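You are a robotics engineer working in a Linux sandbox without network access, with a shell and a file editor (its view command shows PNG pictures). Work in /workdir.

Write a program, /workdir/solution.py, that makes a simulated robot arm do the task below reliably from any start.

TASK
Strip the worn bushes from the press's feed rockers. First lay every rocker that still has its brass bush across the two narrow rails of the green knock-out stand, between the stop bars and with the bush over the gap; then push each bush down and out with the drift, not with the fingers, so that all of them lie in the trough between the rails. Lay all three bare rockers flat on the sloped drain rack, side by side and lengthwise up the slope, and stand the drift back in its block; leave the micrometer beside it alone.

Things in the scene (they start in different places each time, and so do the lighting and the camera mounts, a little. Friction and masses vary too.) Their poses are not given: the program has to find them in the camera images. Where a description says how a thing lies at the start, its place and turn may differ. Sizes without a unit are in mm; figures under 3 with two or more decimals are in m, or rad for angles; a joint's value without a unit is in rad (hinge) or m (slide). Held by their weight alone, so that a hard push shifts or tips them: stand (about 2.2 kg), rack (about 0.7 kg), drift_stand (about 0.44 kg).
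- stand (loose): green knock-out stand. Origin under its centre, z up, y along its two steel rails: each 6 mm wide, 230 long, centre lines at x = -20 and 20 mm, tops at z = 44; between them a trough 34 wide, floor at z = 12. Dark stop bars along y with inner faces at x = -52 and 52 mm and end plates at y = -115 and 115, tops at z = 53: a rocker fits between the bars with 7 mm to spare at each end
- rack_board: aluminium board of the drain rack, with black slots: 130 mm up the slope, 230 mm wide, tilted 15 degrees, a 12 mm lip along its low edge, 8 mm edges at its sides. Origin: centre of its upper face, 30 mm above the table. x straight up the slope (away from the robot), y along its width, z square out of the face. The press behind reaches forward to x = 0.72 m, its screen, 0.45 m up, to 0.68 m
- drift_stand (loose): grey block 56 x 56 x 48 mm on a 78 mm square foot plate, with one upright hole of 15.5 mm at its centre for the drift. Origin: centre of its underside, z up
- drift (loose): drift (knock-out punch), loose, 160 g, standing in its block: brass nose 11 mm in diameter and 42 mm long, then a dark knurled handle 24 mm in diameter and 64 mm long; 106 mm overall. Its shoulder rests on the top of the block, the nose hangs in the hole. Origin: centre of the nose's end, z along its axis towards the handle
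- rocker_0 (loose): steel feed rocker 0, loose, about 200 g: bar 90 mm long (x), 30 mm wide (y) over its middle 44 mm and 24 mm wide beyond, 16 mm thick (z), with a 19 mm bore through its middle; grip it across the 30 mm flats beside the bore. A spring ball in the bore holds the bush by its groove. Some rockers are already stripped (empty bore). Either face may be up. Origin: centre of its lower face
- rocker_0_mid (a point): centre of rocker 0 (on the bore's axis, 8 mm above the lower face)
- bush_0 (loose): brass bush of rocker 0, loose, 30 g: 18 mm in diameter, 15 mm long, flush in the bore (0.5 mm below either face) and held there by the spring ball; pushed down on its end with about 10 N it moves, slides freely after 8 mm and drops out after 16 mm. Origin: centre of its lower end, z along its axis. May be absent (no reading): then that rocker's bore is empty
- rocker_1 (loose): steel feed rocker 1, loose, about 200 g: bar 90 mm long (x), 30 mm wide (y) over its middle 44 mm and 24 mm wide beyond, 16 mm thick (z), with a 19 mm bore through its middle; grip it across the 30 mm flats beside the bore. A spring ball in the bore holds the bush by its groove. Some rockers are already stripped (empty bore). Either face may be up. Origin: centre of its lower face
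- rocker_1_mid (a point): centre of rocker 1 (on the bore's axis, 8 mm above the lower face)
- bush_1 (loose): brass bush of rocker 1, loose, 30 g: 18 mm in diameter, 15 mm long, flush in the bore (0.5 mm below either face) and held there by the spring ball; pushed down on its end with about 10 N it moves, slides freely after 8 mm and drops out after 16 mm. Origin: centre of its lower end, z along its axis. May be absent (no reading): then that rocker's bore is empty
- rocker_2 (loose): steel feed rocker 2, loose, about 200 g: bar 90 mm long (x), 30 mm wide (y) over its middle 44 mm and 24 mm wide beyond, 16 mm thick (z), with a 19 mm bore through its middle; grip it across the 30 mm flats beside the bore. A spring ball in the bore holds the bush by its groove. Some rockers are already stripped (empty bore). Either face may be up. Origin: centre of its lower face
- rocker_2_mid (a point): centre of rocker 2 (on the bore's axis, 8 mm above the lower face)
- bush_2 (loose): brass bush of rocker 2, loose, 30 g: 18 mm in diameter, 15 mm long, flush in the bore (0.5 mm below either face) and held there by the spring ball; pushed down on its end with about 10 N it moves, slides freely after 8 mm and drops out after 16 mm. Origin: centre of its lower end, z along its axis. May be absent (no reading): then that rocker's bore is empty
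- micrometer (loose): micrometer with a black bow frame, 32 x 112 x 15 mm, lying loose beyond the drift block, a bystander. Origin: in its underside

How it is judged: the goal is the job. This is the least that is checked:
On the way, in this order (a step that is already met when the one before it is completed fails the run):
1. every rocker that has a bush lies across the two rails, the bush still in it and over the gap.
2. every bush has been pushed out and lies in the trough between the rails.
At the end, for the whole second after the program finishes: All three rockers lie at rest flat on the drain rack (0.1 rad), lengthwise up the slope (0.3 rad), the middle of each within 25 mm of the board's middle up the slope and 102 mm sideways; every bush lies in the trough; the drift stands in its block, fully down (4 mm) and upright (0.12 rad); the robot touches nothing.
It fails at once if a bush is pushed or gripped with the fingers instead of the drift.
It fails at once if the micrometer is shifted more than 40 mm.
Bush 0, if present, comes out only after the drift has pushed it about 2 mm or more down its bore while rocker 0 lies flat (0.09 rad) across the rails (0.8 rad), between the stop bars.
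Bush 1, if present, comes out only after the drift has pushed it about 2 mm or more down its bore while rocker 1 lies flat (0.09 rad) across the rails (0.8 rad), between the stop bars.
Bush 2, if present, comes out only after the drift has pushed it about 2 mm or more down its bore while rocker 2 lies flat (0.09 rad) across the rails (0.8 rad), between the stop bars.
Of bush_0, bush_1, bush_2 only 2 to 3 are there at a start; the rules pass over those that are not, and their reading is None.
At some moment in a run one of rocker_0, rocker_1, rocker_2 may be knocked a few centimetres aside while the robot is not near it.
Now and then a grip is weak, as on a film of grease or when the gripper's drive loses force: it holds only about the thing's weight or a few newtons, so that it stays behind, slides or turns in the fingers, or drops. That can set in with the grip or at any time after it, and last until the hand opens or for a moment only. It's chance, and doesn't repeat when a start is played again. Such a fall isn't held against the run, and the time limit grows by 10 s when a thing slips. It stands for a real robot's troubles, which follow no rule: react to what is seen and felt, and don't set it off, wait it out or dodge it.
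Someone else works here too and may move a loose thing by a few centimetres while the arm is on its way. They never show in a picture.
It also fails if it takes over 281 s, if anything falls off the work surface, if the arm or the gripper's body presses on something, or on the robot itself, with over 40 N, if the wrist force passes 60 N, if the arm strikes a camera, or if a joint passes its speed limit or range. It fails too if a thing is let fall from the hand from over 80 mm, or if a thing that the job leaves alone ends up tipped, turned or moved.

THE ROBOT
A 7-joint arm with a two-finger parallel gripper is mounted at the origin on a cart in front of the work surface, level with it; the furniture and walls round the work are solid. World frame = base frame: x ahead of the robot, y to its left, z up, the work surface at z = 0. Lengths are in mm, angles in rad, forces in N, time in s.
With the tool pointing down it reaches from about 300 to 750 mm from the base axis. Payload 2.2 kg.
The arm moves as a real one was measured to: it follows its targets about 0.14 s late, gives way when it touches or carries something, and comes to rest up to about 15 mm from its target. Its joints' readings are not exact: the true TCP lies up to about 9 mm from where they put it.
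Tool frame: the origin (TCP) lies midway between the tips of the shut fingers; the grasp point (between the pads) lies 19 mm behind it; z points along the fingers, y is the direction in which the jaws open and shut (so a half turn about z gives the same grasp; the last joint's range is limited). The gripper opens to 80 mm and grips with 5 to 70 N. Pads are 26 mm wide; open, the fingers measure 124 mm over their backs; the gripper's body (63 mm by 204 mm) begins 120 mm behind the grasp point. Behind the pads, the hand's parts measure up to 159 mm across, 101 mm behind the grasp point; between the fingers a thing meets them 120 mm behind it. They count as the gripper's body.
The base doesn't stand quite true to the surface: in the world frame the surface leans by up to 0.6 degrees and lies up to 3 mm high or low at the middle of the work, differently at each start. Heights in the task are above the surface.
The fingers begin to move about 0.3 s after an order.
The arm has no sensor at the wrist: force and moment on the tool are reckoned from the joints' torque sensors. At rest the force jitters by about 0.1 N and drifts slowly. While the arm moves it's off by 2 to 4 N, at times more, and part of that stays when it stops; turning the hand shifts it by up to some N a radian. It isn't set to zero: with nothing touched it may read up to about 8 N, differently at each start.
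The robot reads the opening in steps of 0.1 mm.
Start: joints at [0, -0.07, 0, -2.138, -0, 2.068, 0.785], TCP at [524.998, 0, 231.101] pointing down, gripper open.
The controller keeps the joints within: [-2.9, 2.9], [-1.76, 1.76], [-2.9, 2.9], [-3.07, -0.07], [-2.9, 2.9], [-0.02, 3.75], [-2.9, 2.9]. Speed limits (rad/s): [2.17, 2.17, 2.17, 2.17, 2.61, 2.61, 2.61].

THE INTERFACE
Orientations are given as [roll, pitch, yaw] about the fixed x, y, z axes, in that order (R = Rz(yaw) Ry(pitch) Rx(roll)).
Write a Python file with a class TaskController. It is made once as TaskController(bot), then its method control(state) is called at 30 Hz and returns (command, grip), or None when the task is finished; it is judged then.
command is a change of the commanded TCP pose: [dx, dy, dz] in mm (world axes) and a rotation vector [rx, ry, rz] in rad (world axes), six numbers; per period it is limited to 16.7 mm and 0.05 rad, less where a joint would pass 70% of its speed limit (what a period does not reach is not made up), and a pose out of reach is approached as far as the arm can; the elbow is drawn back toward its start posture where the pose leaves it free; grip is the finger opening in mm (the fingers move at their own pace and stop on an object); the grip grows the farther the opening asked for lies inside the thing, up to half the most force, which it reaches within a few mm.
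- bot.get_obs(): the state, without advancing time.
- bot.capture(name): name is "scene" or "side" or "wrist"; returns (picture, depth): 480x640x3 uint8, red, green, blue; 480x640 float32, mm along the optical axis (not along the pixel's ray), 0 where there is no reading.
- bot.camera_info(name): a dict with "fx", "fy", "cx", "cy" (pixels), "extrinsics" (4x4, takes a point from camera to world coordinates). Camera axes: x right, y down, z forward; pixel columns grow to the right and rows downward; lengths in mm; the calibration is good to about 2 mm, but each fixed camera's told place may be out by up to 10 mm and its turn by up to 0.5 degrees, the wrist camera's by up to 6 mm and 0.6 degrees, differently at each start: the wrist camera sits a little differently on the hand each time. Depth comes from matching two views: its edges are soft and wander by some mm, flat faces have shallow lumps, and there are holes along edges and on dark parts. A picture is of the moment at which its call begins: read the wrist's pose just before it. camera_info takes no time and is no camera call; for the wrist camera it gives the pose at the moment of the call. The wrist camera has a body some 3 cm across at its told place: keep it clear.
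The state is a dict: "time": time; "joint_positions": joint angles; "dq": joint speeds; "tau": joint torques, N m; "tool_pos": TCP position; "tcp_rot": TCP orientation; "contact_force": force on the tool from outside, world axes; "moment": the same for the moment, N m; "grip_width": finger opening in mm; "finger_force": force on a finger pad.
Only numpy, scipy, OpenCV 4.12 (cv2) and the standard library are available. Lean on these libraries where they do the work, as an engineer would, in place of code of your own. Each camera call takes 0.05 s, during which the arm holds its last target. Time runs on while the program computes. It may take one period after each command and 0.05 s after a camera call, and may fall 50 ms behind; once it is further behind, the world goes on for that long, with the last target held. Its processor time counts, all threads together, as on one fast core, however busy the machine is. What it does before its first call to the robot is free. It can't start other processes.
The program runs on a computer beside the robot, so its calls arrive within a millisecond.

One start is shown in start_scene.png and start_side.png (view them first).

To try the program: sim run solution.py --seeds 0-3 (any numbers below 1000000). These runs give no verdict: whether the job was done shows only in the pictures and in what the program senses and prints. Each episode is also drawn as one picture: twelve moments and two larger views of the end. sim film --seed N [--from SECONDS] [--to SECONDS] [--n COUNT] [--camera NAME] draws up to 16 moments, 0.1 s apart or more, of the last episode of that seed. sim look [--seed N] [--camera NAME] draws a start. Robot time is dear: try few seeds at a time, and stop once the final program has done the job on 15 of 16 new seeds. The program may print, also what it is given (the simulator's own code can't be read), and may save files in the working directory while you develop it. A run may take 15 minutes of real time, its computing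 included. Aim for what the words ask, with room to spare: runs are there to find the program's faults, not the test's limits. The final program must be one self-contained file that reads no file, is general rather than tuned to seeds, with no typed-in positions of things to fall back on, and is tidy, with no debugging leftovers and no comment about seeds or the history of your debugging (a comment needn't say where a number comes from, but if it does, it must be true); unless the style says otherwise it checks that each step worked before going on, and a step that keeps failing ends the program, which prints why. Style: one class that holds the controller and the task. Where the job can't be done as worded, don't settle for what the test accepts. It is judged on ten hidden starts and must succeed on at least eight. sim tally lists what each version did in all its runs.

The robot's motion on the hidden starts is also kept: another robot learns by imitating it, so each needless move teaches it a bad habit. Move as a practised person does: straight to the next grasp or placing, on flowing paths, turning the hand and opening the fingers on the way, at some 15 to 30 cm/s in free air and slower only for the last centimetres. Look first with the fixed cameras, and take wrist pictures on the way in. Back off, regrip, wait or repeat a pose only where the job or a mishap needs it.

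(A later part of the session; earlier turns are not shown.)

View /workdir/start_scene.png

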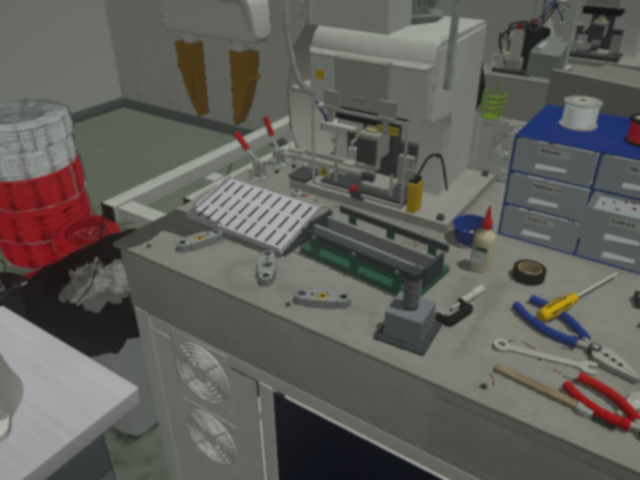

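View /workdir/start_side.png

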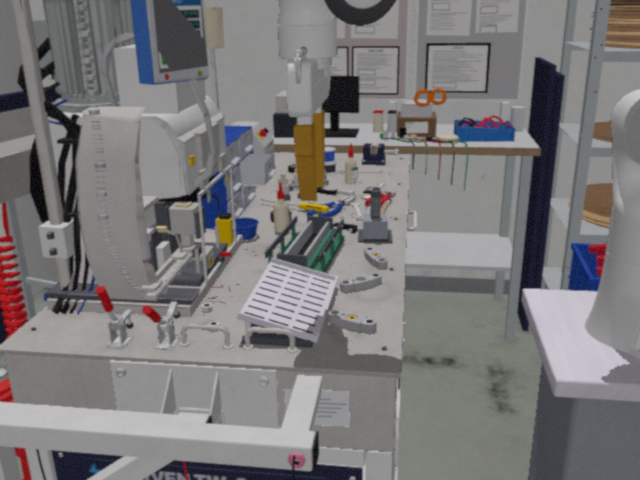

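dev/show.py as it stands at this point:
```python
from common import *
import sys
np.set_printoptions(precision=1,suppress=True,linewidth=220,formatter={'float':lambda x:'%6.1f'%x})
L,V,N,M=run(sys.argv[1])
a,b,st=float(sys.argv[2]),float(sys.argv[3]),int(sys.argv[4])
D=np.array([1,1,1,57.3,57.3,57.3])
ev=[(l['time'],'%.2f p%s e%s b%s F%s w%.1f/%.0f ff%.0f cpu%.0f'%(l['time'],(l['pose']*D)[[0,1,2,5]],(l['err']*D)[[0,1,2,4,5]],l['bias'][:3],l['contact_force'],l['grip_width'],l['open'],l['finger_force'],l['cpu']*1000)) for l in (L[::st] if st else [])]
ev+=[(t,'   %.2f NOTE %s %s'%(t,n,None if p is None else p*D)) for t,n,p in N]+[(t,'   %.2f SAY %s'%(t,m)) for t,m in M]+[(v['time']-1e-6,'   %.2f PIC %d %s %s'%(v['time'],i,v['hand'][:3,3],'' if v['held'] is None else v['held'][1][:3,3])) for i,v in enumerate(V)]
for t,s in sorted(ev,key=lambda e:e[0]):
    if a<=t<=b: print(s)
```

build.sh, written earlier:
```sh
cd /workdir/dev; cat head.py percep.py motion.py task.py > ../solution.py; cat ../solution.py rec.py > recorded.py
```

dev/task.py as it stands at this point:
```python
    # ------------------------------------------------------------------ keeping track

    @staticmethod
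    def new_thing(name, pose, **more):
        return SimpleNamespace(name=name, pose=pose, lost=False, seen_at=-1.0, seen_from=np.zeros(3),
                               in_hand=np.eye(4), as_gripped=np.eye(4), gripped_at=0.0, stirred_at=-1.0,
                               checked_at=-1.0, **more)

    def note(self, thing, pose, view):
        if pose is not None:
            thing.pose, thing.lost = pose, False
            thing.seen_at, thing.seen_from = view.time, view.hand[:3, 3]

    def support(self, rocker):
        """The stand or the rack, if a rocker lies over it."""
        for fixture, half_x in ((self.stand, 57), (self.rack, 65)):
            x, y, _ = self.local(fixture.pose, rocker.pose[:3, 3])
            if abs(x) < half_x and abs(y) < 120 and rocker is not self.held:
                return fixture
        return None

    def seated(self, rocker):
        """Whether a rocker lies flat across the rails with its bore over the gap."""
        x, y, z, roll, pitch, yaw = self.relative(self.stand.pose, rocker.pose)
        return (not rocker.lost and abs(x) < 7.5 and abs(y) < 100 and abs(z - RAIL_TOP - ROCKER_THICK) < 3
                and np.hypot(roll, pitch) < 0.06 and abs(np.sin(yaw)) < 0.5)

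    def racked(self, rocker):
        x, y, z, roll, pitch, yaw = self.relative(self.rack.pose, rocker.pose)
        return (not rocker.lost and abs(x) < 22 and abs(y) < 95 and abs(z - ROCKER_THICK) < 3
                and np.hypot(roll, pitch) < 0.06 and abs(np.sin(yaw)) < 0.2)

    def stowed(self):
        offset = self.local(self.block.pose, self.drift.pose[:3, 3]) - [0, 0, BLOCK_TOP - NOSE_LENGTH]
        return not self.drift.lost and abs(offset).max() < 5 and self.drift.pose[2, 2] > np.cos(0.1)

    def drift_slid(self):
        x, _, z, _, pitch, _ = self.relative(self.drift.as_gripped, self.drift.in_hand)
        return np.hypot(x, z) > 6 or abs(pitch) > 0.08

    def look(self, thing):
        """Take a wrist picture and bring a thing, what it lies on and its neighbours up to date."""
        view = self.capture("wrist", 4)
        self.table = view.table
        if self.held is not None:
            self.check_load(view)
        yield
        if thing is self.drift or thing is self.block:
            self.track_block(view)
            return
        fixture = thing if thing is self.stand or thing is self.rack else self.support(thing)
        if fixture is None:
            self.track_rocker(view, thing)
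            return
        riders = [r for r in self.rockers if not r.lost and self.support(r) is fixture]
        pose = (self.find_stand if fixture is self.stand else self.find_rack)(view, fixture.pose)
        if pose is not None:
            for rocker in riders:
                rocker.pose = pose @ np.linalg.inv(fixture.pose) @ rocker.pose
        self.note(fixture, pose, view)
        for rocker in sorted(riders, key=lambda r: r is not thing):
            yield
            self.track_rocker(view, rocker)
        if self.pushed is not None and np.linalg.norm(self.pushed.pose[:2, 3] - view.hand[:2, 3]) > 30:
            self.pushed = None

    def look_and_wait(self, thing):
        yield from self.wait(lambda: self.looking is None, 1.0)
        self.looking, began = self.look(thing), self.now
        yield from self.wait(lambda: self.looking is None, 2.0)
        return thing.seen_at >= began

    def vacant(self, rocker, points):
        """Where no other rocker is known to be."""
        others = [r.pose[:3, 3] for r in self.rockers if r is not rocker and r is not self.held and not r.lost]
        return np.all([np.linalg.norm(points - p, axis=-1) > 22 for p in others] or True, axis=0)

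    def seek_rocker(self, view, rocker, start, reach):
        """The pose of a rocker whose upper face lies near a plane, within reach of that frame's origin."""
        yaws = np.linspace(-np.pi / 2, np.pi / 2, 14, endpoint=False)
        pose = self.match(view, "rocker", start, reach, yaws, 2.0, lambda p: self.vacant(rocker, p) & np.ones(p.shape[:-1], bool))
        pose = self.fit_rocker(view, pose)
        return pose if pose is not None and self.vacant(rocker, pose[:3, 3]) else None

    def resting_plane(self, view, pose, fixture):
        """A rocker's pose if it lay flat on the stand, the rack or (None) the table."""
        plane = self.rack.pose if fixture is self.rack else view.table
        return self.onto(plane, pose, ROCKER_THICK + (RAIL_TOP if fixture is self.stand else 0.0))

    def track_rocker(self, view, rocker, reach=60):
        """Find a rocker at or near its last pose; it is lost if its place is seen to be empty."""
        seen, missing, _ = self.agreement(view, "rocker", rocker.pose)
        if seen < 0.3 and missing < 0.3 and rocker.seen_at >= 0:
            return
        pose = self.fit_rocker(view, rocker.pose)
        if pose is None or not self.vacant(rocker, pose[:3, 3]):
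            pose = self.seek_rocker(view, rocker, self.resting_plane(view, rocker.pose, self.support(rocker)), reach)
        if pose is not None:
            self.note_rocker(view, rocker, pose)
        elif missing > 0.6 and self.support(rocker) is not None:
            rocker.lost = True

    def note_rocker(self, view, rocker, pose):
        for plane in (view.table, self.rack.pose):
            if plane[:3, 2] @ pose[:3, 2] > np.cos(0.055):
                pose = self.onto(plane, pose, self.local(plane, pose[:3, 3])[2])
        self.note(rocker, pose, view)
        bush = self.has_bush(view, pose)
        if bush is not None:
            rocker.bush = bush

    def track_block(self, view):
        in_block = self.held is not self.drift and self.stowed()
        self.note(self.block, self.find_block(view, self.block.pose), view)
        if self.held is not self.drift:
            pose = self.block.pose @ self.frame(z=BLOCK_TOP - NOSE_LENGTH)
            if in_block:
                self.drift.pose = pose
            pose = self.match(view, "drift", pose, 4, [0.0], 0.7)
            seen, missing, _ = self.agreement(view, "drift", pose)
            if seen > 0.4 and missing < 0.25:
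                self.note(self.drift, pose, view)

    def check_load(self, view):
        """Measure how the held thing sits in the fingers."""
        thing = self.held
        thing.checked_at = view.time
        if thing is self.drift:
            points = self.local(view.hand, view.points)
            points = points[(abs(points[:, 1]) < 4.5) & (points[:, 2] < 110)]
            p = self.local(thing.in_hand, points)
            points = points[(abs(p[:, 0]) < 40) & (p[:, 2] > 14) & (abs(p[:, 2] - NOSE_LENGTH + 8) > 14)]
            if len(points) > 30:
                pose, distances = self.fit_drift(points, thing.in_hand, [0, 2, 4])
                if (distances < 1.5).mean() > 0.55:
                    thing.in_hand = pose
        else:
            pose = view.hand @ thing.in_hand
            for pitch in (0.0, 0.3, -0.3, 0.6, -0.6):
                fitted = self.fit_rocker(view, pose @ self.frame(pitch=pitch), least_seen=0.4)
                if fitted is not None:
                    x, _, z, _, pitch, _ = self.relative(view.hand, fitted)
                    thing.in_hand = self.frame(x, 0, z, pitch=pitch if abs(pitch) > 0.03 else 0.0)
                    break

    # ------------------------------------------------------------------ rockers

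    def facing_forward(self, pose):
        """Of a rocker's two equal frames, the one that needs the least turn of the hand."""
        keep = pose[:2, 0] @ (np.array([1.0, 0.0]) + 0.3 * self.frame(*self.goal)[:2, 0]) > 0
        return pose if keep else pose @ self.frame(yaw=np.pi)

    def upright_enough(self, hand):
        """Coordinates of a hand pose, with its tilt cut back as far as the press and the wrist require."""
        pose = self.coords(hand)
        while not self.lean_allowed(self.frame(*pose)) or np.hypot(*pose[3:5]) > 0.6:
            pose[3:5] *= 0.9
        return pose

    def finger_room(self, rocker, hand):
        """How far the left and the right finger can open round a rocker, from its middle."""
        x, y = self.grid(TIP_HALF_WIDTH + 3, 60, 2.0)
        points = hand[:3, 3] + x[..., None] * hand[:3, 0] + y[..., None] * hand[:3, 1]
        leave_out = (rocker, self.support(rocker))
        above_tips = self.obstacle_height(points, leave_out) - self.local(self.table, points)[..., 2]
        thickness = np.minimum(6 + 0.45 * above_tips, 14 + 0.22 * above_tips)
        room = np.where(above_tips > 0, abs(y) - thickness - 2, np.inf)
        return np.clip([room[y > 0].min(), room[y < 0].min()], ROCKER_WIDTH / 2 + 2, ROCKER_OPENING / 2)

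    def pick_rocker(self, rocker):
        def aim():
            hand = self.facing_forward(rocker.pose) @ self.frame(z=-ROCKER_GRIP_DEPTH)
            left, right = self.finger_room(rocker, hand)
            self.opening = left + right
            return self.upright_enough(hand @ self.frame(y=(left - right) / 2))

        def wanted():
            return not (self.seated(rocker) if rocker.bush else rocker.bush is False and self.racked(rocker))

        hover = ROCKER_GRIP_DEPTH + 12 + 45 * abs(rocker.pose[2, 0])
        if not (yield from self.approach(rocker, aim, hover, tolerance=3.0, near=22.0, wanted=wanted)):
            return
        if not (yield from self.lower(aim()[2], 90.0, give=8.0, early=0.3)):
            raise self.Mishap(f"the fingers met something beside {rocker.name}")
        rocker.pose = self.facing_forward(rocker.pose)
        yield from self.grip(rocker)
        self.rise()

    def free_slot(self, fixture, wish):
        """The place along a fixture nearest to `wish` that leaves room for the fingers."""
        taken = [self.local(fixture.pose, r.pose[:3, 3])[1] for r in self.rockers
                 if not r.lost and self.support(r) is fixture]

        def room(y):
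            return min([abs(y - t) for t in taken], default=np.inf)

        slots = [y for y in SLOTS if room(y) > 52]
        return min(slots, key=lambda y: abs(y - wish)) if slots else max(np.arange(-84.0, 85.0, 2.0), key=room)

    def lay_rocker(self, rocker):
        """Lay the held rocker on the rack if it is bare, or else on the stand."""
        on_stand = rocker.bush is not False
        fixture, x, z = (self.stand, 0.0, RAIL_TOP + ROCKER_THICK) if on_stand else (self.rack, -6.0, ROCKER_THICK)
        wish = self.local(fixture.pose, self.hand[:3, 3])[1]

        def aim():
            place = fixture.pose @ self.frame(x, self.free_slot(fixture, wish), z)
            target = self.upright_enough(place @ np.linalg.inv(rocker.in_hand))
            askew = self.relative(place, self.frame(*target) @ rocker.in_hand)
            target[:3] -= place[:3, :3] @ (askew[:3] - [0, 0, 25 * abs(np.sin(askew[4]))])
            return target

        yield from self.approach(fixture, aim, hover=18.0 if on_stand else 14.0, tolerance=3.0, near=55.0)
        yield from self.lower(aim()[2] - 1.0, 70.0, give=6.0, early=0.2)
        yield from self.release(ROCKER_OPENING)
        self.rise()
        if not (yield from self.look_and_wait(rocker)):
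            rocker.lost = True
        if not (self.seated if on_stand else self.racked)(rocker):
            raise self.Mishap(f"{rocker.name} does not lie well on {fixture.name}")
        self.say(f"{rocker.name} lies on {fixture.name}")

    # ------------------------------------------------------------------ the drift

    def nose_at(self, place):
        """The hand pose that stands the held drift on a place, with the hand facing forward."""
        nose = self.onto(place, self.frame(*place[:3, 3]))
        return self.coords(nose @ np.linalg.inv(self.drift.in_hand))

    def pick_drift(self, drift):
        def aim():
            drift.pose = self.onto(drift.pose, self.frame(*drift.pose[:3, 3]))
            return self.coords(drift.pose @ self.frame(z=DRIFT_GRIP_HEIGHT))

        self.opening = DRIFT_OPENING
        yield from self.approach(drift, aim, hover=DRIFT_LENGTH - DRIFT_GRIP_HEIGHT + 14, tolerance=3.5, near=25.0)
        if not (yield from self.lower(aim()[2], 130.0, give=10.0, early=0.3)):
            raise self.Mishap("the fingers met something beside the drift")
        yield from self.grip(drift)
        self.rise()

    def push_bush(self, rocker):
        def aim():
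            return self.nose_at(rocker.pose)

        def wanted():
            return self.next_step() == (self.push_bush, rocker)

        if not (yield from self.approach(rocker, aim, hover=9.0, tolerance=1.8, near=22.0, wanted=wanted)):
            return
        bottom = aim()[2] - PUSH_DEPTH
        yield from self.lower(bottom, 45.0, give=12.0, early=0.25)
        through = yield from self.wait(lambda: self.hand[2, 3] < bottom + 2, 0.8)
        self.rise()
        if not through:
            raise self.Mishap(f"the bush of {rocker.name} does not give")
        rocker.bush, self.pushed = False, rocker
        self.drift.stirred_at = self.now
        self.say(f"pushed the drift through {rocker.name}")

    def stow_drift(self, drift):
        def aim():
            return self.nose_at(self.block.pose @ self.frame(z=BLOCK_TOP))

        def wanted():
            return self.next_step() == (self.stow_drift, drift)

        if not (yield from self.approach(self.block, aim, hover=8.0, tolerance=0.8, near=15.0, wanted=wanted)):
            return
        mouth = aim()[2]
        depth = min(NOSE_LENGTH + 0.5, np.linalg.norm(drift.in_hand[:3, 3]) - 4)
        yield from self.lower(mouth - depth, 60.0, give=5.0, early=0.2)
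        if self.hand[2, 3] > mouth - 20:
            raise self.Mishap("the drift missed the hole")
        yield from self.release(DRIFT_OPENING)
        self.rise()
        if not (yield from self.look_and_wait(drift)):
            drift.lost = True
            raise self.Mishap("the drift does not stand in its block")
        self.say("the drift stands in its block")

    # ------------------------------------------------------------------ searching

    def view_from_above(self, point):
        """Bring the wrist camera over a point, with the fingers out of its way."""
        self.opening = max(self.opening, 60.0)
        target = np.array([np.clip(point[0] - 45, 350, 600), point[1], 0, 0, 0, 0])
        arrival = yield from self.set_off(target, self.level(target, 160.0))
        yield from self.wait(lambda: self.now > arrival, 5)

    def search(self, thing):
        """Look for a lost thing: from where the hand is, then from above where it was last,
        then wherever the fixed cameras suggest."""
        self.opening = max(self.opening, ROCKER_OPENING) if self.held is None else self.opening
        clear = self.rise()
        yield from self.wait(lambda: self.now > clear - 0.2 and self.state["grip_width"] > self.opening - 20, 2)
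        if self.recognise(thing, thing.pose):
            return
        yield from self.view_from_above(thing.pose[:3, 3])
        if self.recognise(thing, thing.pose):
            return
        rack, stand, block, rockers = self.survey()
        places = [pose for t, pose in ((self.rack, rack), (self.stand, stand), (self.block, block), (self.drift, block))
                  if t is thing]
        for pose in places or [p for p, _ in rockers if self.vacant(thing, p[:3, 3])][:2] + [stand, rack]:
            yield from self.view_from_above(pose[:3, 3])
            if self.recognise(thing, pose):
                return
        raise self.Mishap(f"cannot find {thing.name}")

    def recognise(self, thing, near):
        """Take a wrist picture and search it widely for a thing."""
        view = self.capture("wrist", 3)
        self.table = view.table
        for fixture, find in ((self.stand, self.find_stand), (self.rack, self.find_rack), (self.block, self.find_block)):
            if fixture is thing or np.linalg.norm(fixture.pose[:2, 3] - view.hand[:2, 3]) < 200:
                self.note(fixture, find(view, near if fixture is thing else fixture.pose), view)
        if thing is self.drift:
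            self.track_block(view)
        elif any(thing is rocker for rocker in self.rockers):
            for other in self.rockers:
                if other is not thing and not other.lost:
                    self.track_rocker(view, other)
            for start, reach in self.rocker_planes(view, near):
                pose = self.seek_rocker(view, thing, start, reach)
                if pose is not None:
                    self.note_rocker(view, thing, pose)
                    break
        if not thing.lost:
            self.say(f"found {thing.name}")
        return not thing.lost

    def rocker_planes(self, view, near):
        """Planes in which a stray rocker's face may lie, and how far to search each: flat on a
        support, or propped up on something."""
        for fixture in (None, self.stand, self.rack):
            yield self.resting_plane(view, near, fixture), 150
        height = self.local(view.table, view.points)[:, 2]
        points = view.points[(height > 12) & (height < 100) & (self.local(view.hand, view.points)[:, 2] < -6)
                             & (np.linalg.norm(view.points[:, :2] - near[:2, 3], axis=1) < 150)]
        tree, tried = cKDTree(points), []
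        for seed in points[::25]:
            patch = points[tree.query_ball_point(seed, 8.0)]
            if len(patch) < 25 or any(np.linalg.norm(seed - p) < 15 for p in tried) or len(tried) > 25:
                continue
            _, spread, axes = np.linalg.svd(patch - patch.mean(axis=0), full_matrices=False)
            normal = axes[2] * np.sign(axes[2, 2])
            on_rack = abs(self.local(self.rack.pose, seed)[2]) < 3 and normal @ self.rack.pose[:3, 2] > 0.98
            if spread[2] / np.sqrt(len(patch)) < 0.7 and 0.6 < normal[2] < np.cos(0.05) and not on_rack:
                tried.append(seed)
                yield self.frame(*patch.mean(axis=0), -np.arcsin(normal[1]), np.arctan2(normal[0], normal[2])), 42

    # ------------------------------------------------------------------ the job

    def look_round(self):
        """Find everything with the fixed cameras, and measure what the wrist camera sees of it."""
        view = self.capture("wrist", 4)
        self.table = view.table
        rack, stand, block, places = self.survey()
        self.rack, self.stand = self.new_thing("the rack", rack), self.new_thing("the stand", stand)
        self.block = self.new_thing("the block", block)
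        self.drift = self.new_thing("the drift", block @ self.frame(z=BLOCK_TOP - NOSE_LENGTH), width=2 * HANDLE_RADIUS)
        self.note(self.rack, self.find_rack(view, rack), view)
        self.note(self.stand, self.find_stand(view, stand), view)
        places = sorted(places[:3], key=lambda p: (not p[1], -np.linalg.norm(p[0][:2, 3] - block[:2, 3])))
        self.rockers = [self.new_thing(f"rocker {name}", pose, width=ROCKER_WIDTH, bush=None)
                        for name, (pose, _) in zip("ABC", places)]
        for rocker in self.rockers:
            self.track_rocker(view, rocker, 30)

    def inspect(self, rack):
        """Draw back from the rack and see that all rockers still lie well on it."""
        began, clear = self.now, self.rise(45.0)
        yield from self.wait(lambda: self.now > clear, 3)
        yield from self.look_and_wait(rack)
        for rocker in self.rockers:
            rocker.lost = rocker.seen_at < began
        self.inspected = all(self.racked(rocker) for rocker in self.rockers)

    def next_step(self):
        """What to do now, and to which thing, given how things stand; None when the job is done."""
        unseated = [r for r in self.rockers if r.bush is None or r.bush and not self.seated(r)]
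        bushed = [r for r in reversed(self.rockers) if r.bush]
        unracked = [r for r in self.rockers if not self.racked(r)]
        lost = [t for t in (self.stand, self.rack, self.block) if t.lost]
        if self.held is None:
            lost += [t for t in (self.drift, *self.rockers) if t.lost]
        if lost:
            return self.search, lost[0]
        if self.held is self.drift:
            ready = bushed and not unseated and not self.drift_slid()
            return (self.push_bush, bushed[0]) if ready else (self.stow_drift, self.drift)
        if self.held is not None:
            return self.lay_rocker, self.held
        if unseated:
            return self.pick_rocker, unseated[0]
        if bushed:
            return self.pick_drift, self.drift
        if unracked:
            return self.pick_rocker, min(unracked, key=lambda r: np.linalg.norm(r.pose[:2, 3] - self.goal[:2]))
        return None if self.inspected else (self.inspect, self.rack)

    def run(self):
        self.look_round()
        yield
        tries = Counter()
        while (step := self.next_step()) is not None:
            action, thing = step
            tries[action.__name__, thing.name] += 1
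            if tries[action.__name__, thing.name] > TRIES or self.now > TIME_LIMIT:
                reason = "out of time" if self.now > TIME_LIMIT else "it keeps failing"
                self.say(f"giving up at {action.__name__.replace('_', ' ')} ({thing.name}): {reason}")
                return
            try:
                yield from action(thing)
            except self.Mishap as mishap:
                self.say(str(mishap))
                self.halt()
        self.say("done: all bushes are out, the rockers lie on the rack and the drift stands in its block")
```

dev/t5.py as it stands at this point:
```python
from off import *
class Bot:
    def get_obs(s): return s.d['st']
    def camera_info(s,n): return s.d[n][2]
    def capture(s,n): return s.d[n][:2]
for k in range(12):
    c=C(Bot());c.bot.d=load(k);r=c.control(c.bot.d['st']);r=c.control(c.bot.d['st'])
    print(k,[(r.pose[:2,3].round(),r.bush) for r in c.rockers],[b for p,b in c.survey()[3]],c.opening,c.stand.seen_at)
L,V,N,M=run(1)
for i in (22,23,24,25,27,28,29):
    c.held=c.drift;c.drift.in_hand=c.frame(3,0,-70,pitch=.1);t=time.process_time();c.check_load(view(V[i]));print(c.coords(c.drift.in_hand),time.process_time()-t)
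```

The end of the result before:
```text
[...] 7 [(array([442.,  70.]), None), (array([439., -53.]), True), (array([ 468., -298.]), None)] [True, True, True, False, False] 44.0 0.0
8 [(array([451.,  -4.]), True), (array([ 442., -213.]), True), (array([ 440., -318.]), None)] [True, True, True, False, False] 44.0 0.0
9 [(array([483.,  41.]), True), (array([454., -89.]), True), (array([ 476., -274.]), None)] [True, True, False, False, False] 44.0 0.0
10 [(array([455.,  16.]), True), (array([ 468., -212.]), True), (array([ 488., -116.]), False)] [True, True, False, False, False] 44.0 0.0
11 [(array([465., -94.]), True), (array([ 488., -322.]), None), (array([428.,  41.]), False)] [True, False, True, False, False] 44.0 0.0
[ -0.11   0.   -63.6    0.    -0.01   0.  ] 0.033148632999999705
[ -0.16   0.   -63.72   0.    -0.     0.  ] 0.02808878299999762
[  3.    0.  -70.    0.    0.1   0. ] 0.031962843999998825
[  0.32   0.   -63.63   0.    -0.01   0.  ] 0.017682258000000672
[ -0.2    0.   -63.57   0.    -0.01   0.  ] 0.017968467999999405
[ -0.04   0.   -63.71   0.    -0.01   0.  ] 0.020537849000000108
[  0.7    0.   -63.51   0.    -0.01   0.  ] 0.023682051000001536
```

```bash
cd /workdir/dev; python3 - <<'E'
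s=open('task.py').read()
a=s.index("            points = self.local(view.hand, view.points)\n            points = points[(abs");b=s.index("        else:\n            pose = view.hand @ thing.in_hand")
s=s[:a]+'''            points = view.points[abs(self.local(view.hand, view.points)[:, 1]) < 4.5]
            points = points[self.local(view.table, points)[:, 2] > self.obstacle_height(points) + 6]
            points = self.local(view.hand, points)
            for slide, pitch in ((0, 0), (20, 0), (-20, 0), (0, 0.4), (0, -0.4), (0, 0.9), (0, -0.9)):
                pose = self.frame(pitch=pitch) @ thing.in_hand @ self.frame(z=slide)
                x, _, z = self.local(pose, points).T
                on_drift = (abs(x) < 35) & (z > 4) & (z < DRIFT_LENGTH + 30) & (abs(z - NOSE_LENGTH + 8) > 14)
                if on_drift.sum() > 30:
                    pose, distances = self.fit_drift(points[on_drift], pose, [0, 2, 4])
                    if (distances < 1.5).mean() > 0.75:
                        thing.in_hand = pose
                        break
'''+s[b:]
open('task.py','w').write(s)
s=open('t5.py').read().replace("c.held=c.drift;","c.held=c.drift;c.table=V[i]['table']\n    for t in [c.stand,c.rack,c.block]+c.rockers: t.pose=V[i]['things'][t.name]\n    ").replace("c.frame(3,0,-70,pitch=.1)","c.frame(3,0,-84,pitch=.1)").replace("range(12)","range(1)")
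open('t5.py','w').write(s)
E
sh build.sh; OPENBLAS_NUM_THREADS=1 python3 t5.py; cd ..; time sim run dev/recorded.py --seeds 1-4
```

```text
0 [(array([481.,  63.]), True), (array([ 485., -104.]), True), (array([ 449., -257.]), True)] [True, True, True, False, False] 44.0 -1.0
[ -0.06   0.   -63.61   0.    -0.01   0.  ] 0.041689089000000124
[ -0.06   0.   -63.73   0.    -0.     0.  ] 0.04001876799999993
[  0.43   0.   -63.78   0.    -0.01   0.  ] 0.04089488799999996
[  0.8    0.   -63.64   0.    -0.02   0.  ] 0.039546846999999996
[ -0.51   0.   -63.57   0.    -0.     0.  ] 0.039840207999999766
[  0.11   0.   -63.71   0.    -0.01   0.  ] 0.039204848000000236
[  1.09   0.   -63.51   0.    -0.02   0.  ] 0.04224088900000034
seed 1: ran (70.46 s, 0.64 s of it while the program computed)
  peaks (forces smoothed over 0.04 s; joint_speed as a share of its limit): {'wrist_N': 21.63, 'joint_speed': 0.6}; upsets: ['rocker_1 knocked at 48.8 s']
  printed:
       6.2 s  rocker A lies on the stand
       9.8 s  rocker B slipped out of the fingers
      10.2 s  found rocker B
      15.2 s  rocker B lies on the stand
      20.7 s  rocker C lies on the stand
      26.7 s  pushed the drift through rocker C
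      28.9 s  pushed the drift through rocker B
      31.0 s  pushed the drift through rocker A
      35.1 s  the drift stands in its block
      41.5 s  rocker C lies on the rack
      47.4 s  rocker A lies on the rack
      54.2 s  rocker B does not lie well on the rack
      55.6 s  found rocker A
      59.9 s  rocker B lies on the rack
      66.5 s  rocker A lies on the rack
      68.4 s  found rocker B
      69.0 s  done: all bushes are out, the rockers lie on the rack and the drift stands in its block
    log 2
seed 2: ran (57.85 s, 0.5 s of it while the program computed)
  peaks (forces smoothed over 0.04 s; joint_speed as a share of its limit): {'wrist_N': 5.86, 'joint_speed': 0.46}; upsets: ['stand was moved 19 mm at 1.3 s']
  printed:
       6.9 s  rocker A lies on the stand
      13.2 s  rocker B lies on the stand
      19.7 s  rocker C lies on the rack
      27.6 s  pushed the drift through rocker B
      29.8 s  pushed the drift through rocker A
      34.3 s  the drift stands in its block
      38.5 s  rocker A slipped out of the fingers
      38.9 s  found rocker A
      43.8 s  rocker A lies on the rack
      47.1 s  rocker B slipped out of the fingers
      48.4 s  found rocker B
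      54.0 s  rocker B lies on the rack
      55.8 s  found rocker A
      56.5 s  done: all bushes are out, the rockers lie on the rack and the drift stands in its block
    log 3
seed 3: stopped at 67.51 s: the arm or the gripper's body pressed on something with over 40 N (gripper body/arm wrist3 on press_m1_c22) (67.51 s, 1.41 s of it while the program computed)
  peaks (forces smoothed over 0.04 s; joint_speed as a share of its limit): {'wrist_N': 42.02, 'joint_speed': 0.52}; upsets: ['stand was moved 25 mm at 3.8 s', 'rocker_2 knocked at 36.6 s']
  printed:
       6.1 s  rocker A lies on the stand
      12.1 s  rocker B lies on the stand
      17.7 s  rocker C lies on the stand
      23.4 s  pushed the drift through rocker C
      25.5 s  pushed the drift through rocker B
      27.7 s  pushed the drift through rocker A
      31.8 s  the drift stands in its block
      38.4 s  rocker C lies on the rack
      44.4 s  rocker A does not lie well on the rack
      46.4 s  found rocker B
      54.7 s  cannot find rocker C
      60.4 s  found rocker C
      65.8 s  rocker B lies on the rack
seed 4: stopped at 51.89 s: the arm or the gripper's body pressed on something with over 40 N (gripper body/arm wrist3 on press_m1_c22) (51.89 s, 0.23 s of it while the program computed)
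  peaks (forces smoothed over 0.04 s; joint_speed as a share of its limit): {'wrist_N': 42.09, 'joint_speed': 0.48}
  printed:
       5.7 s  rocker A lies on the stand
      11.3 s  rocker B lies on the stand
      16.6 s  rocker C lies on the stand
      22.3 s  pushed the drift through rocker C
      24.4 s  pushed the drift through rocker B
      26.6 s  pushed the drift through rocker A
      30.7 s  the drift stands in its block
      37.0 s  rocker C lies on the rack
      42.9 s  rocker A lies on the rack
      49.8 s  rocker B does not lie well on the rack
      50.1 s  found rocker C
seed 1 drawn, picture: /workdir/pics/film_20_1.png
seed 2 drawn, picture: /workdir/pics/film_20_2.png
seed 3 drawn, picture: /workdir/pics/film_20_3.png
seed 4 drawn, picture: /workdir/pics/film_20_4.png
4 run

real	9m28.872s
user	0m0.069s
sys	0m0.028s
```

View /workdir/pics/film_20_4.png

```bash
cd /workdir/dev; ls ../data; python3 show.py 2 35 70 0; python3 show.py 3 34 70 0
```

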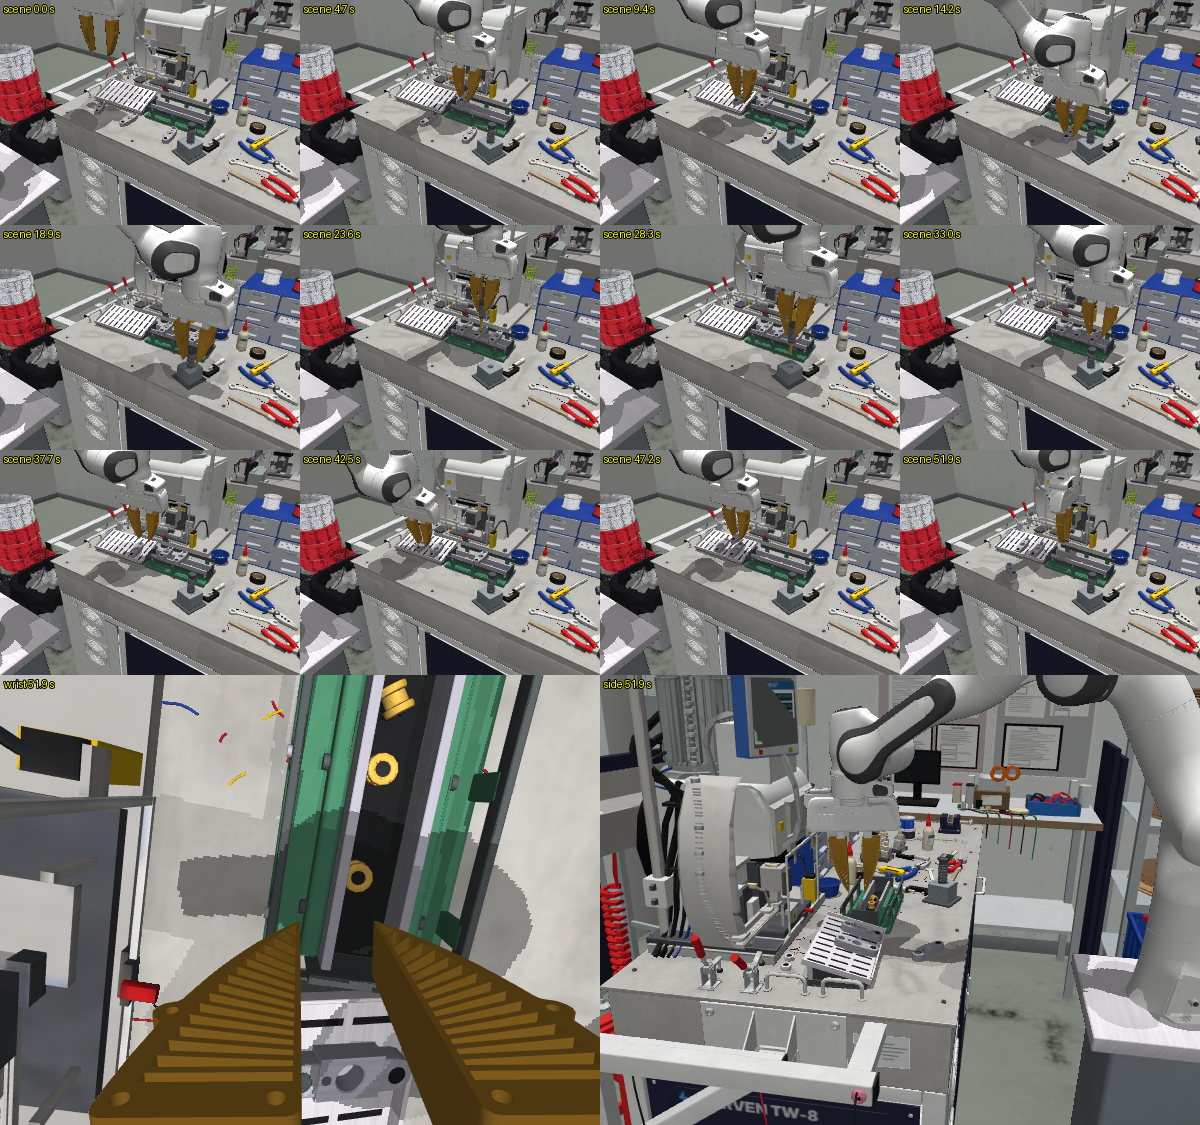

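```text
e1.pkl
g0.pkl
g1.pkl
g10.pkl
g11.pkl
g2.pkl
g3.pkl
g4.pkl
g5.pkl
g6.pkl
g7.pkl
g8.pkl
g9.pkl
r0.pkl
r1.pkl
r2.pkl
r2_00.pv
r2_01.pv
r2_02.pv
r3.pkl
r3_00.pv
r3_01.pv
r3_02.pv
v.png
v2.png
   35.04 PIC 36 [ 437.0 -459.7   76.5] 
   35.04 NOTE the block None
   35.04 NOTE the drift [ 435.5 -459.8   11.2   -0.2    0.7   28.5]
   35.12 SAY the drift stands in its block
   36.06 PIC 37 [ 499.2 -406.8  145.4] 
   36.06 NOTE the stand [ 585.7 -280.2    2.8   -0.5    0.5    2.2]
   36.06 NOTE rocker C [ 587.6 -340.8   63.1   -0.5    0.5    2.8]
   36.06 NOTE rocker A [ 585.6 -220.8   61.9   -0.5    0.5    2.3]
   36.06 NOTE rocker B [ 587.2 -281.4   62.5   -0.5    0.5    2.1]
   36.51 PIC 38 [ 575.2 -346.8  140.1] 
   36.51 NOTE the stand [ 588.0 -281.4    3.5   -0.5    0.4    2.1]
   36.51 NOTE rocker C [ 590.3 -340.6   63.8   -0.5    0.4    2.8]
   36.51 NOTE rocker A [ 587.8 -220.4   62.7   -0.5    0.4    2.1]
   36.51 NOTE rocker B [ 590.2 -281.1   63.4   -0.5    0.4    1.5]
   39.36 PIC 39 [ 597.0 -195.3   87.6] [  -0.5    0.0   12.8]
   39.36 NOTE the rack [ 600.6  -29.8   31.9   -0.4  -14.7    2.8]
   39.64 PIC 40 [ 597.5 -125.3   87.2] [   0.3    0.0   12.6]
   39.64 NOTE the rack [ 602.0  -30.5   32.7   -0.4  -14.7    2.7]
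   41.42 PIC 41 [ 598.3  -91.0   34.7] 
   41.42 NOTE the rack [ 602.0  -30.3   32.6   -0.3  -14.8    2.7]
   41.42 NOTE rocker C [ 593.3  -91.1   46.3   -0.4  -14.8    3.2]
   41.54 SAY rocker C lies on the rack
   42.04 PIC 42 [ 598.0  -98.9   84.8] 
   42.04 NOTE the stand None
   42.04 NOTE rocker A [ 589.9 -215.3   63.8   -0.3    0.2    3.3]
   42.46 PIC 43 [ 590.1 -172.7   94.5] 
   42.46 NOTE the stand [ 590.3 -278.7    4.2   -0.4    0.3    2.2]
   42.46 NOTE rocker B [ 591.8 -277.4   64.0   -0.3    0.3    3.4]
   42.67 PIC 44 [ 590.2 -203.4   92.2] 
   42.67 NOTE the stand [ 590.2 -279.1    4.1   -0.4    0.3    2.2]
   42.67 NOTE rocker A [ 589.8 -216.9   63.5   -0.4    0.3    2.4]
   42.67 NOTE rocker B [ 591.1 -277.9   63.8   -0.4    0.3    3.7]
   45.16 PIC 45 [ 596.8 -146.4   86.9] [  -0.7    0.0   13.4]
   45.16 NOTE the rack [ 601.5  -29.9   32.5   -0.4  -14.7    2.7]
   45.16 NOTE rocker C [ 583.4  -93.8   43.5   -0.3  -14.7    2.4]
   45.48 PIC 46 [ 596.9  -67.7   86.6] [  -1.1    0.0   13.1]
   45.48 NOTE the rack [ 602.5  -24.3   33.1   -0.3  -14.8    2.6]
   47.26 PIC 47 [ 597.2  -24.8   34.7] 
   47.26 NOTE the rack [ 603.0  -23.5   33.2   -0.2  -14.8    2.8]
   47.26 NOTE rocker A [ 590.9  -25.1   46.4   -0.3  -14.8    3.1]
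   47.41 SAY rocker A lies on the rack
   48.54 PIC 48 [ 590.5 -170.3   94.4] 
   48.54 NOTE the stand [ 590.4 -278.6    4.5   -0.4    0.3    2.2]
   48.54 NOTE rocker B [ 591.7 -277.2   64.2   -0.4    0.3    4.5]
   48.99 PIC 49 [ 591.1 -263.1   90.9] 
   48.99 NOTE the stand [ 589.6 -279.1    4.2   -0.4    0.4    2.2]
   48.99 NOTE rocker B [ 591.0 -278.5   64.0   -0.4    0.4    2.9]
   51.74 PIC 50 [ 595.5  -71.7   87.7] [  -0.7    0.0   13.3]
   51.74 NOTE the rack [ 602.7  -24.7   33.3   -0.3  -14.8    2.6]
   54.06 PIC 51 [ 595.6  -25.0   34.5] 
   54.06 NOTE the rack [ 602.6  -23.7   33.4   -0.2  -14.7    2.8]
   54.06 NOTE rocker B [ 593.7  -27.3   55.8    9.2   -4.4    3.2]
   54.21 SAY rocker B does not lie well on the rack
   54.58 PIC 52 [ 599.1  -25.4   58.7] 
   54.58 NOTE the rack [ 604.0  -24.5   33.5   -0.2  -14.8    2.8]
   54.58 NOTE rocker B [ 584.8  -38.5   50.9   23.2  -15.4   15.7]
   55.62 PIC 53 [ 549.4  -24.3  164.3] 
   55.62 NOTE the rack [ 603.9  -25.8   33.5   -0.3  -14.8    2.7]
   55.62 NOTE rocker B [ 581.9  -39.6   44.0   -3.7  -14.3   16.2]
   55.62 NOTE rocker C [ 584.9  -91.7   44.3   -0.6  -14.7    3.7]
   55.62 NOTE rocker A [ 554.8   14.0   37.1  -14.6   -2.1   83.7]
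   55.62 SAY found rocker A
   56.21 PIC 54 [ 572.1  -35.8  124.5] 
   56.21 NOTE the rack [ 603.5  -25.2   33.3   -0.3  -14.6    2.6]
   56.21 NOTE rocker B [ 582.3  -38.7   43.9   -3.9  -14.1   17.3]
   56.21 NOTE rocker A [ 554.7   14.4   37.0  -14.5   -2.0   84.0]
   57.96 PIC 55 [ 588.4  -41.0   40.4] [   0.2    0.0   12.7]
   57.96 NOTE the rack [ 603.5  -23.6   33.3   -0.2  -14.8    2.6]
   59.67 PIC 56 [ 597.3  -36.2   35.1] 
   59.67 NOTE the rack [ 603.8  -23.9   33.2   -0.2  -14.7    2.8]
   59.67 NOTE rocker B [ 591.9  -36.8   46.4   -0.2  -14.7    2.8]
   59.86 SAY rocker B lies on the rack
   59.99 PIC 57 [ 600.9  -35.5   44.9] 
   59.99 NOTE the rack [ 604.1  -23.9   33.5   -0.2  -14.8    2.7]
   59.99 NOTE rocker B [ 582.6  -38.2   44.1   -0.8  -14.8    4.8]
   60.41 PIC 58 [ 597.6  -31.2   92.0] 
   60.41 NOTE the rack [ 603.5  -24.0   33.4   -0.3  -14.8    2.9]
   60.41 NOTE rocker B [ 582.5  -38.7   44.1   -0.7  -14.8    4.3]
   60.83 PIC 59 [ 587.1  -18.7   91.1] 
   60.83 NOTE the rack [ 603.4  -20.2   33.6   -0.3  -14.7    2.8]
   60.83 NOTE rocker A [ 554.2   16.2   37.3  -14.6   -1.9   84.1]
   60.83 NOTE rocker B [ 582.5  -37.5   44.3   -0.8  -14.7    4.6]
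   61.38 PIC 60 [ 569.2    4.4   92.2] 
   61.38 NOTE the rack [ 603.3  -20.4   33.6   -0.5  -14.7    2.8]
   61.38 NOTE rocker A [ 553.5   17.2   37.3  -14.6   -1.7   84.4]
   61.38 NOTE rocker B [ 582.0  -36.5   44.1   -1.0  -14.7    5.2]
   63.39 PIC 61 [ 558.6   16.1   37.8] [  -0.8    0.0   12.6]
   63.39 NOTE the rack [ 605.0  -20.1   33.8   -0.5  -14.8    0.2]
   66.31 PIC 62 [ 597.7   39.6   36.3] 
   66.31 NOTE the rack [ 606.7  -20.1   33.8   -0.2  -14.7    0.4]
   66.31 NOTE rocker A [ 593.8   39.5   46.7   -1.1  -14.6    4.1]
   66.49 SAY rocker A lies on the rack
   67.09 PIC 63 [ 599.0   40.6  132.0] 
   67.09 NOTE the rack [ 606.0  -26.7   33.9   -0.2  -14.8    0.4]
   67.09 NOTE rocker A [ 583.6   38.8   44.3   -1.2  -14.7    4.5]
   67.09 NOTE rocker C [ 584.8  -90.9   44.8   -0.5  -14.8    1.6]
   67.54 PIC 64 [ 598.2   40.5  139.4] 
   67.54 NOTE the rack [ 606.3  -27.0   34.2   -0.2  -14.8    0.5]
   67.54 NOTE rocker A [ 583.7   38.6   44.4   -1.1  -14.7    4.0]
   67.54 NOTE rocker C [ 585.1  -91.1   45.0   -0.5  -14.8    1.7]
   68.36 PIC 65 [ 545.5  -37.2  169.6] 
   68.36 NOTE the rack [ 605.2  -27.1   33.4   -0.3  -14.7    0.6]
   68.36 NOTE rocker A [ 582.9   37.1   43.8   -0.9  -14.7    3.1]
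   68.36 NOTE rocker C [ 584.1  -92.1   44.4   -0.2  -14.7    0.4]
   68.36 NOTE rocker B [ 584.2  -44.0   44.2   -1.6  -14.6    5.7]
   68.36 SAY found rocker B
   68.84 PIC 66 [ 539.1  -42.2  176.3] 
   68.84 NOTE the rack [ 605.4  -27.2   33.5   -0.3  -14.8    0.6]
   68.84 NOTE rocker A [ 583.0   36.4   43.9   -1.1  -14.7    3.9]
   68.84 NOTE rocker B [ 584.1  -44.7   44.4   -1.5  -14.7    5.2]
   68.84 NOTE rocker C [ 584.0  -92.9   44.4   -0.1  -14.8   -0.2]
   69.03 SAY done: all bushes are out, the rockers lie on the rack and the drift stands in its block
   34.19 PIC 32 [ 441.5 -418.5   68.1] 
   34.19 NOTE the block None
   34.19 NOTE the drift [ 440.3 -418.9    4.9   -0.4   -0.2    2.1]
   34.27 SAY the drift stands in its block
   35.98 PIC 33 [ 563.9 -181.8  137.8] 
   35.98 NOTE the stand [ 619.4  -28.5   -0.3   -0.3   -0.4   -2.1]
   35.98 NOTE rocker A [ 618.4  -89.2   60.4   -0.3   -0.4   -2.4]
   35.98 NOTE rocker B [ 619.8  -29.6   60.1   -0.3   -0.4   -2.1]
   36.46 PIC 34 [ 610.8  -99.6  134.9] 
   36.46 NOTE the stand [ 620.3  -27.2    1.0   -0.3   -0.5   -2.2]
   36.46 NOTE rocker A [ 619.5  -88.2   61.6   -0.3   -0.5   -1.8]
   36.46 NOTE rocker B [ 620.8  -28.4   61.2   -0.3   -0.5   -2.6]
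   38.34 PIC 35 [ 620.9  -89.1   51.1] [  -0.5    0.0   12.9]
   38.34 NOTE the rack None
   38.49 PIC 36 [ 620.3  -90.5   62.6] [  -1.7    0.0   11.3]
   38.54 SAY rocker A slipped out of the fingers
   38.94 PIC 37 [ 617.8 -108.2   97.0] 
   38.94 NOTE the stand [ 620.4  -26.5    1.2   -0.2   -0.6   -2.2]
   38.94 NOTE the rack [ 597.0 -276.2   32.6   -0.2  -15.6   -5.6]
   38.94 NOTE rocker B [ 621.3  -28.4   61.6   -0.2   -0.6   -2.5]
   38.94 NOTE rocker C [ 581.0 -213.4   42.7   -1.1  -15.6   -2.4]
   38.94 NOTE rocker A [ 617.8  -94.8   61.8   -0.2   -0.6   -2.5]
   38.94 SAY found rocker A
   39.02 PIC 38 [ 617.0 -106.1  101.7] 
   39.02 NOTE the stand [ 620.4  -26.3    1.2   -0.2   -0.5   -2.2]
   39.02 NOTE rocker A [ 618.4  -94.8   61.8   -0.2   -0.5   -2.0]
   39.02 NOTE rocker B [ 620.9  -28.4   61.6   -0.2   -0.5   -2.1]
   41.54 PIC 39 [ 611.3 -161.2   85.3] [  -1.0    0.0   12.5]
   41.54 NOTE the rack [ 596.6 -276.2   32.1   -0.2  -15.5   -5.5]
   41.86 PIC 40 [ 597.9 -237.5   86.7] [  -0.7    0.0   12.9]
   41.86 NOTE the rack [ 596.2 -274.7   31.3   -0.3  -15.4   -5.4]
   43.67 PIC 41 [ 591.0 -274.3   33.2] 
   43.67 NOTE the rack [ 595.5 -276.5   31.1   -0.3  -15.3   -5.4]
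   43.67 NOTE rocker A [ 583.9 -273.4   44.4   -0.2  -15.3   -5.6]
   43.83 SAY rocker A lies on the rack
   44.89 PIC 42 [ 608.4 -135.9   88.3] 
   44.89 NOTE the stand [ 620.0  -26.1    1.3   -0.2   -0.5   -2.3]
   44.89 NOTE rocker B [ 620.8  -28.1   61.7   -0.2   -0.5   -2.3]
   45.34 PIC 43 [ 618.8  -41.1   87.5] 
   45.34 NOTE the stand [ 620.5  -26.2    2.2   -0.2   -0.6   -2.2]
   45.34 NOTE rocker B [ 621.1  -27.4   62.5   -0.2   -0.6   -2.5]
   46.89 PIC 44 [ 623.2  -27.9   52.1] [  -1.2    0.0   13.0]
   46.89 NOTE the rack None
   47.08 PIC 45 [ 622.3  -30.1   68.0] [  -2.0    0.0   10.9]
   47.12 SAY rocker B slipped out of the fingers
   47.52 PIC 46 [ 619.3  -48.0   98.4] 
   47.52 NOTE the stand [ 620.6  -26.3    2.1   -0.2   -0.6   -2.2]
   48.41 PIC 47 [ 583.7  -36.0  159.9] 
   48.41 NOTE the stand [ 620.8  -27.3    1.8   -0.2   -0.6   -2.1]
   48.41 NOTE rocker C [ 579.7 -213.0   43.0   -0.4  -15.3   -4.8]
   48.41 NOTE rocker B [ 620.8  -31.2   62.1   -0.2   -0.6   -2.4]
   48.41 SAY found rocker B
   48.52 PIC 48 [ 575.9  -33.7  161.7] 
   48.52 NOTE the stand [ 620.5  -27.1    1.5   -0.2   -0.6   -2.2]
   48.52 NOTE rocker B [ 620.5  -31.0   61.8   -0.2   -0.6   -2.8]
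   49.08 PIC 49 [ 606.1  -30.7  105.5] 
   49.08 NOTE the stand [ 620.6  -26.3    2.0   -0.2   -0.6   -2.2]
   49.08 NOTE rocker B [ 620.3  -30.3   62.4   -0.2   -0.6   -3.0]
   51.79 PIC 50 [ 595.3 -227.4   88.1] [  -0.5    0.0   12.3]
   51.79 NOTE the rack [ 596.3 -274.9   31.5   -0.3  -15.4   -5.5]
   52.08 PIC 51 [ 582.4 -293.8   89.7] [  -0.5    0.0   12.5]
   52.08 NOTE the rack [ 595.5 -278.7   30.8   -0.3  -15.3   -5.4]
   52.08 NOTE rocker C [ 579.2 -213.8   40.9   -0.2  -15.3   -5.9]
   53.83 PIC 52 [ 585.3 -338.5   33.6] 
   53.83 NOTE the rack [ 594.2 -284.8   30.5   -0.3  -15.3   -5.6]
   53.83 NOTE rocker B [ 578.0 -337.8   44.4   -0.3  -15.3   -5.7]
   53.83 NOTE rocker C [ 578.1 -213.4   40.4   -0.2  -15.3   -6.1]
   54.01 SAY rocker B lies on the rack
   54.61 PIC 53 [ 585.1 -337.2  129.7] 
   54.61 NOTE the rack [ 594.9 -272.4   29.9   -0.3  -15.2   -5.7]
   54.61 NOTE rocker B [ 565.5 -337.6   40.6   -0.3  -15.2   -5.9]
   54.61 NOTE rocker C [ 578.5 -214.6   40.0   -0.1  -15.2   -6.5]
   55.06 PIC 54 [ 584.8 -337.8  136.9] 
   55.06 NOTE the rack [ 595.1 -272.7   29.8   -0.4  -15.2   -5.6]
   55.06 NOTE the block None
   55.06 NOTE rocker B [ 565.6 -337.8   40.5   -0.1  -15.2   -6.5]
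   55.06 NOTE rocker C [ 578.9 -214.9   40.0   -0.1  -15.2   -6.7]
   55.79 PIC 55 [ 544.7 -275.7  159.6] 
   55.79 NOTE the rack [ 594.2 -280.9   30.2   -0.4  -15.4   -5.5]
   55.79 NOTE the block None
   55.79 NOTE rocker B [ 565.5 -338.3   40.9   -0.2  -15.4   -6.1]
   55.79 NOTE rocker C [ 578.1 -215.0   40.2   -0.3  -15.4   -5.7]
   55.79 NOTE rocker A [ 572.4 -274.8   40.7   -0.4  -15.4   -5.6]
   55.79 SAY found rocker A
   56.27 PIC 56 [ 537.9 -269.5  174.3] 
   56.27 NOTE the rack [ 594.5 -281.1   30.2   -0.4  -15.3   -5.6]
   56.27 NOTE rocker A [ 572.1 -275.1   40.5   -0.4  -15.3   -5.4]
   56.27 NOTE rocker B [ 565.9 -338.6   40.9   -0.2  -15.3   -6.1]
   56.27 NOTE rocker C [ 578.6 -215.3   40.3   -0.2  -15.3   -6.1]
   56.46 SAY done: all bushes are out, the rockers lie on the rack and the drift stands in its block
```

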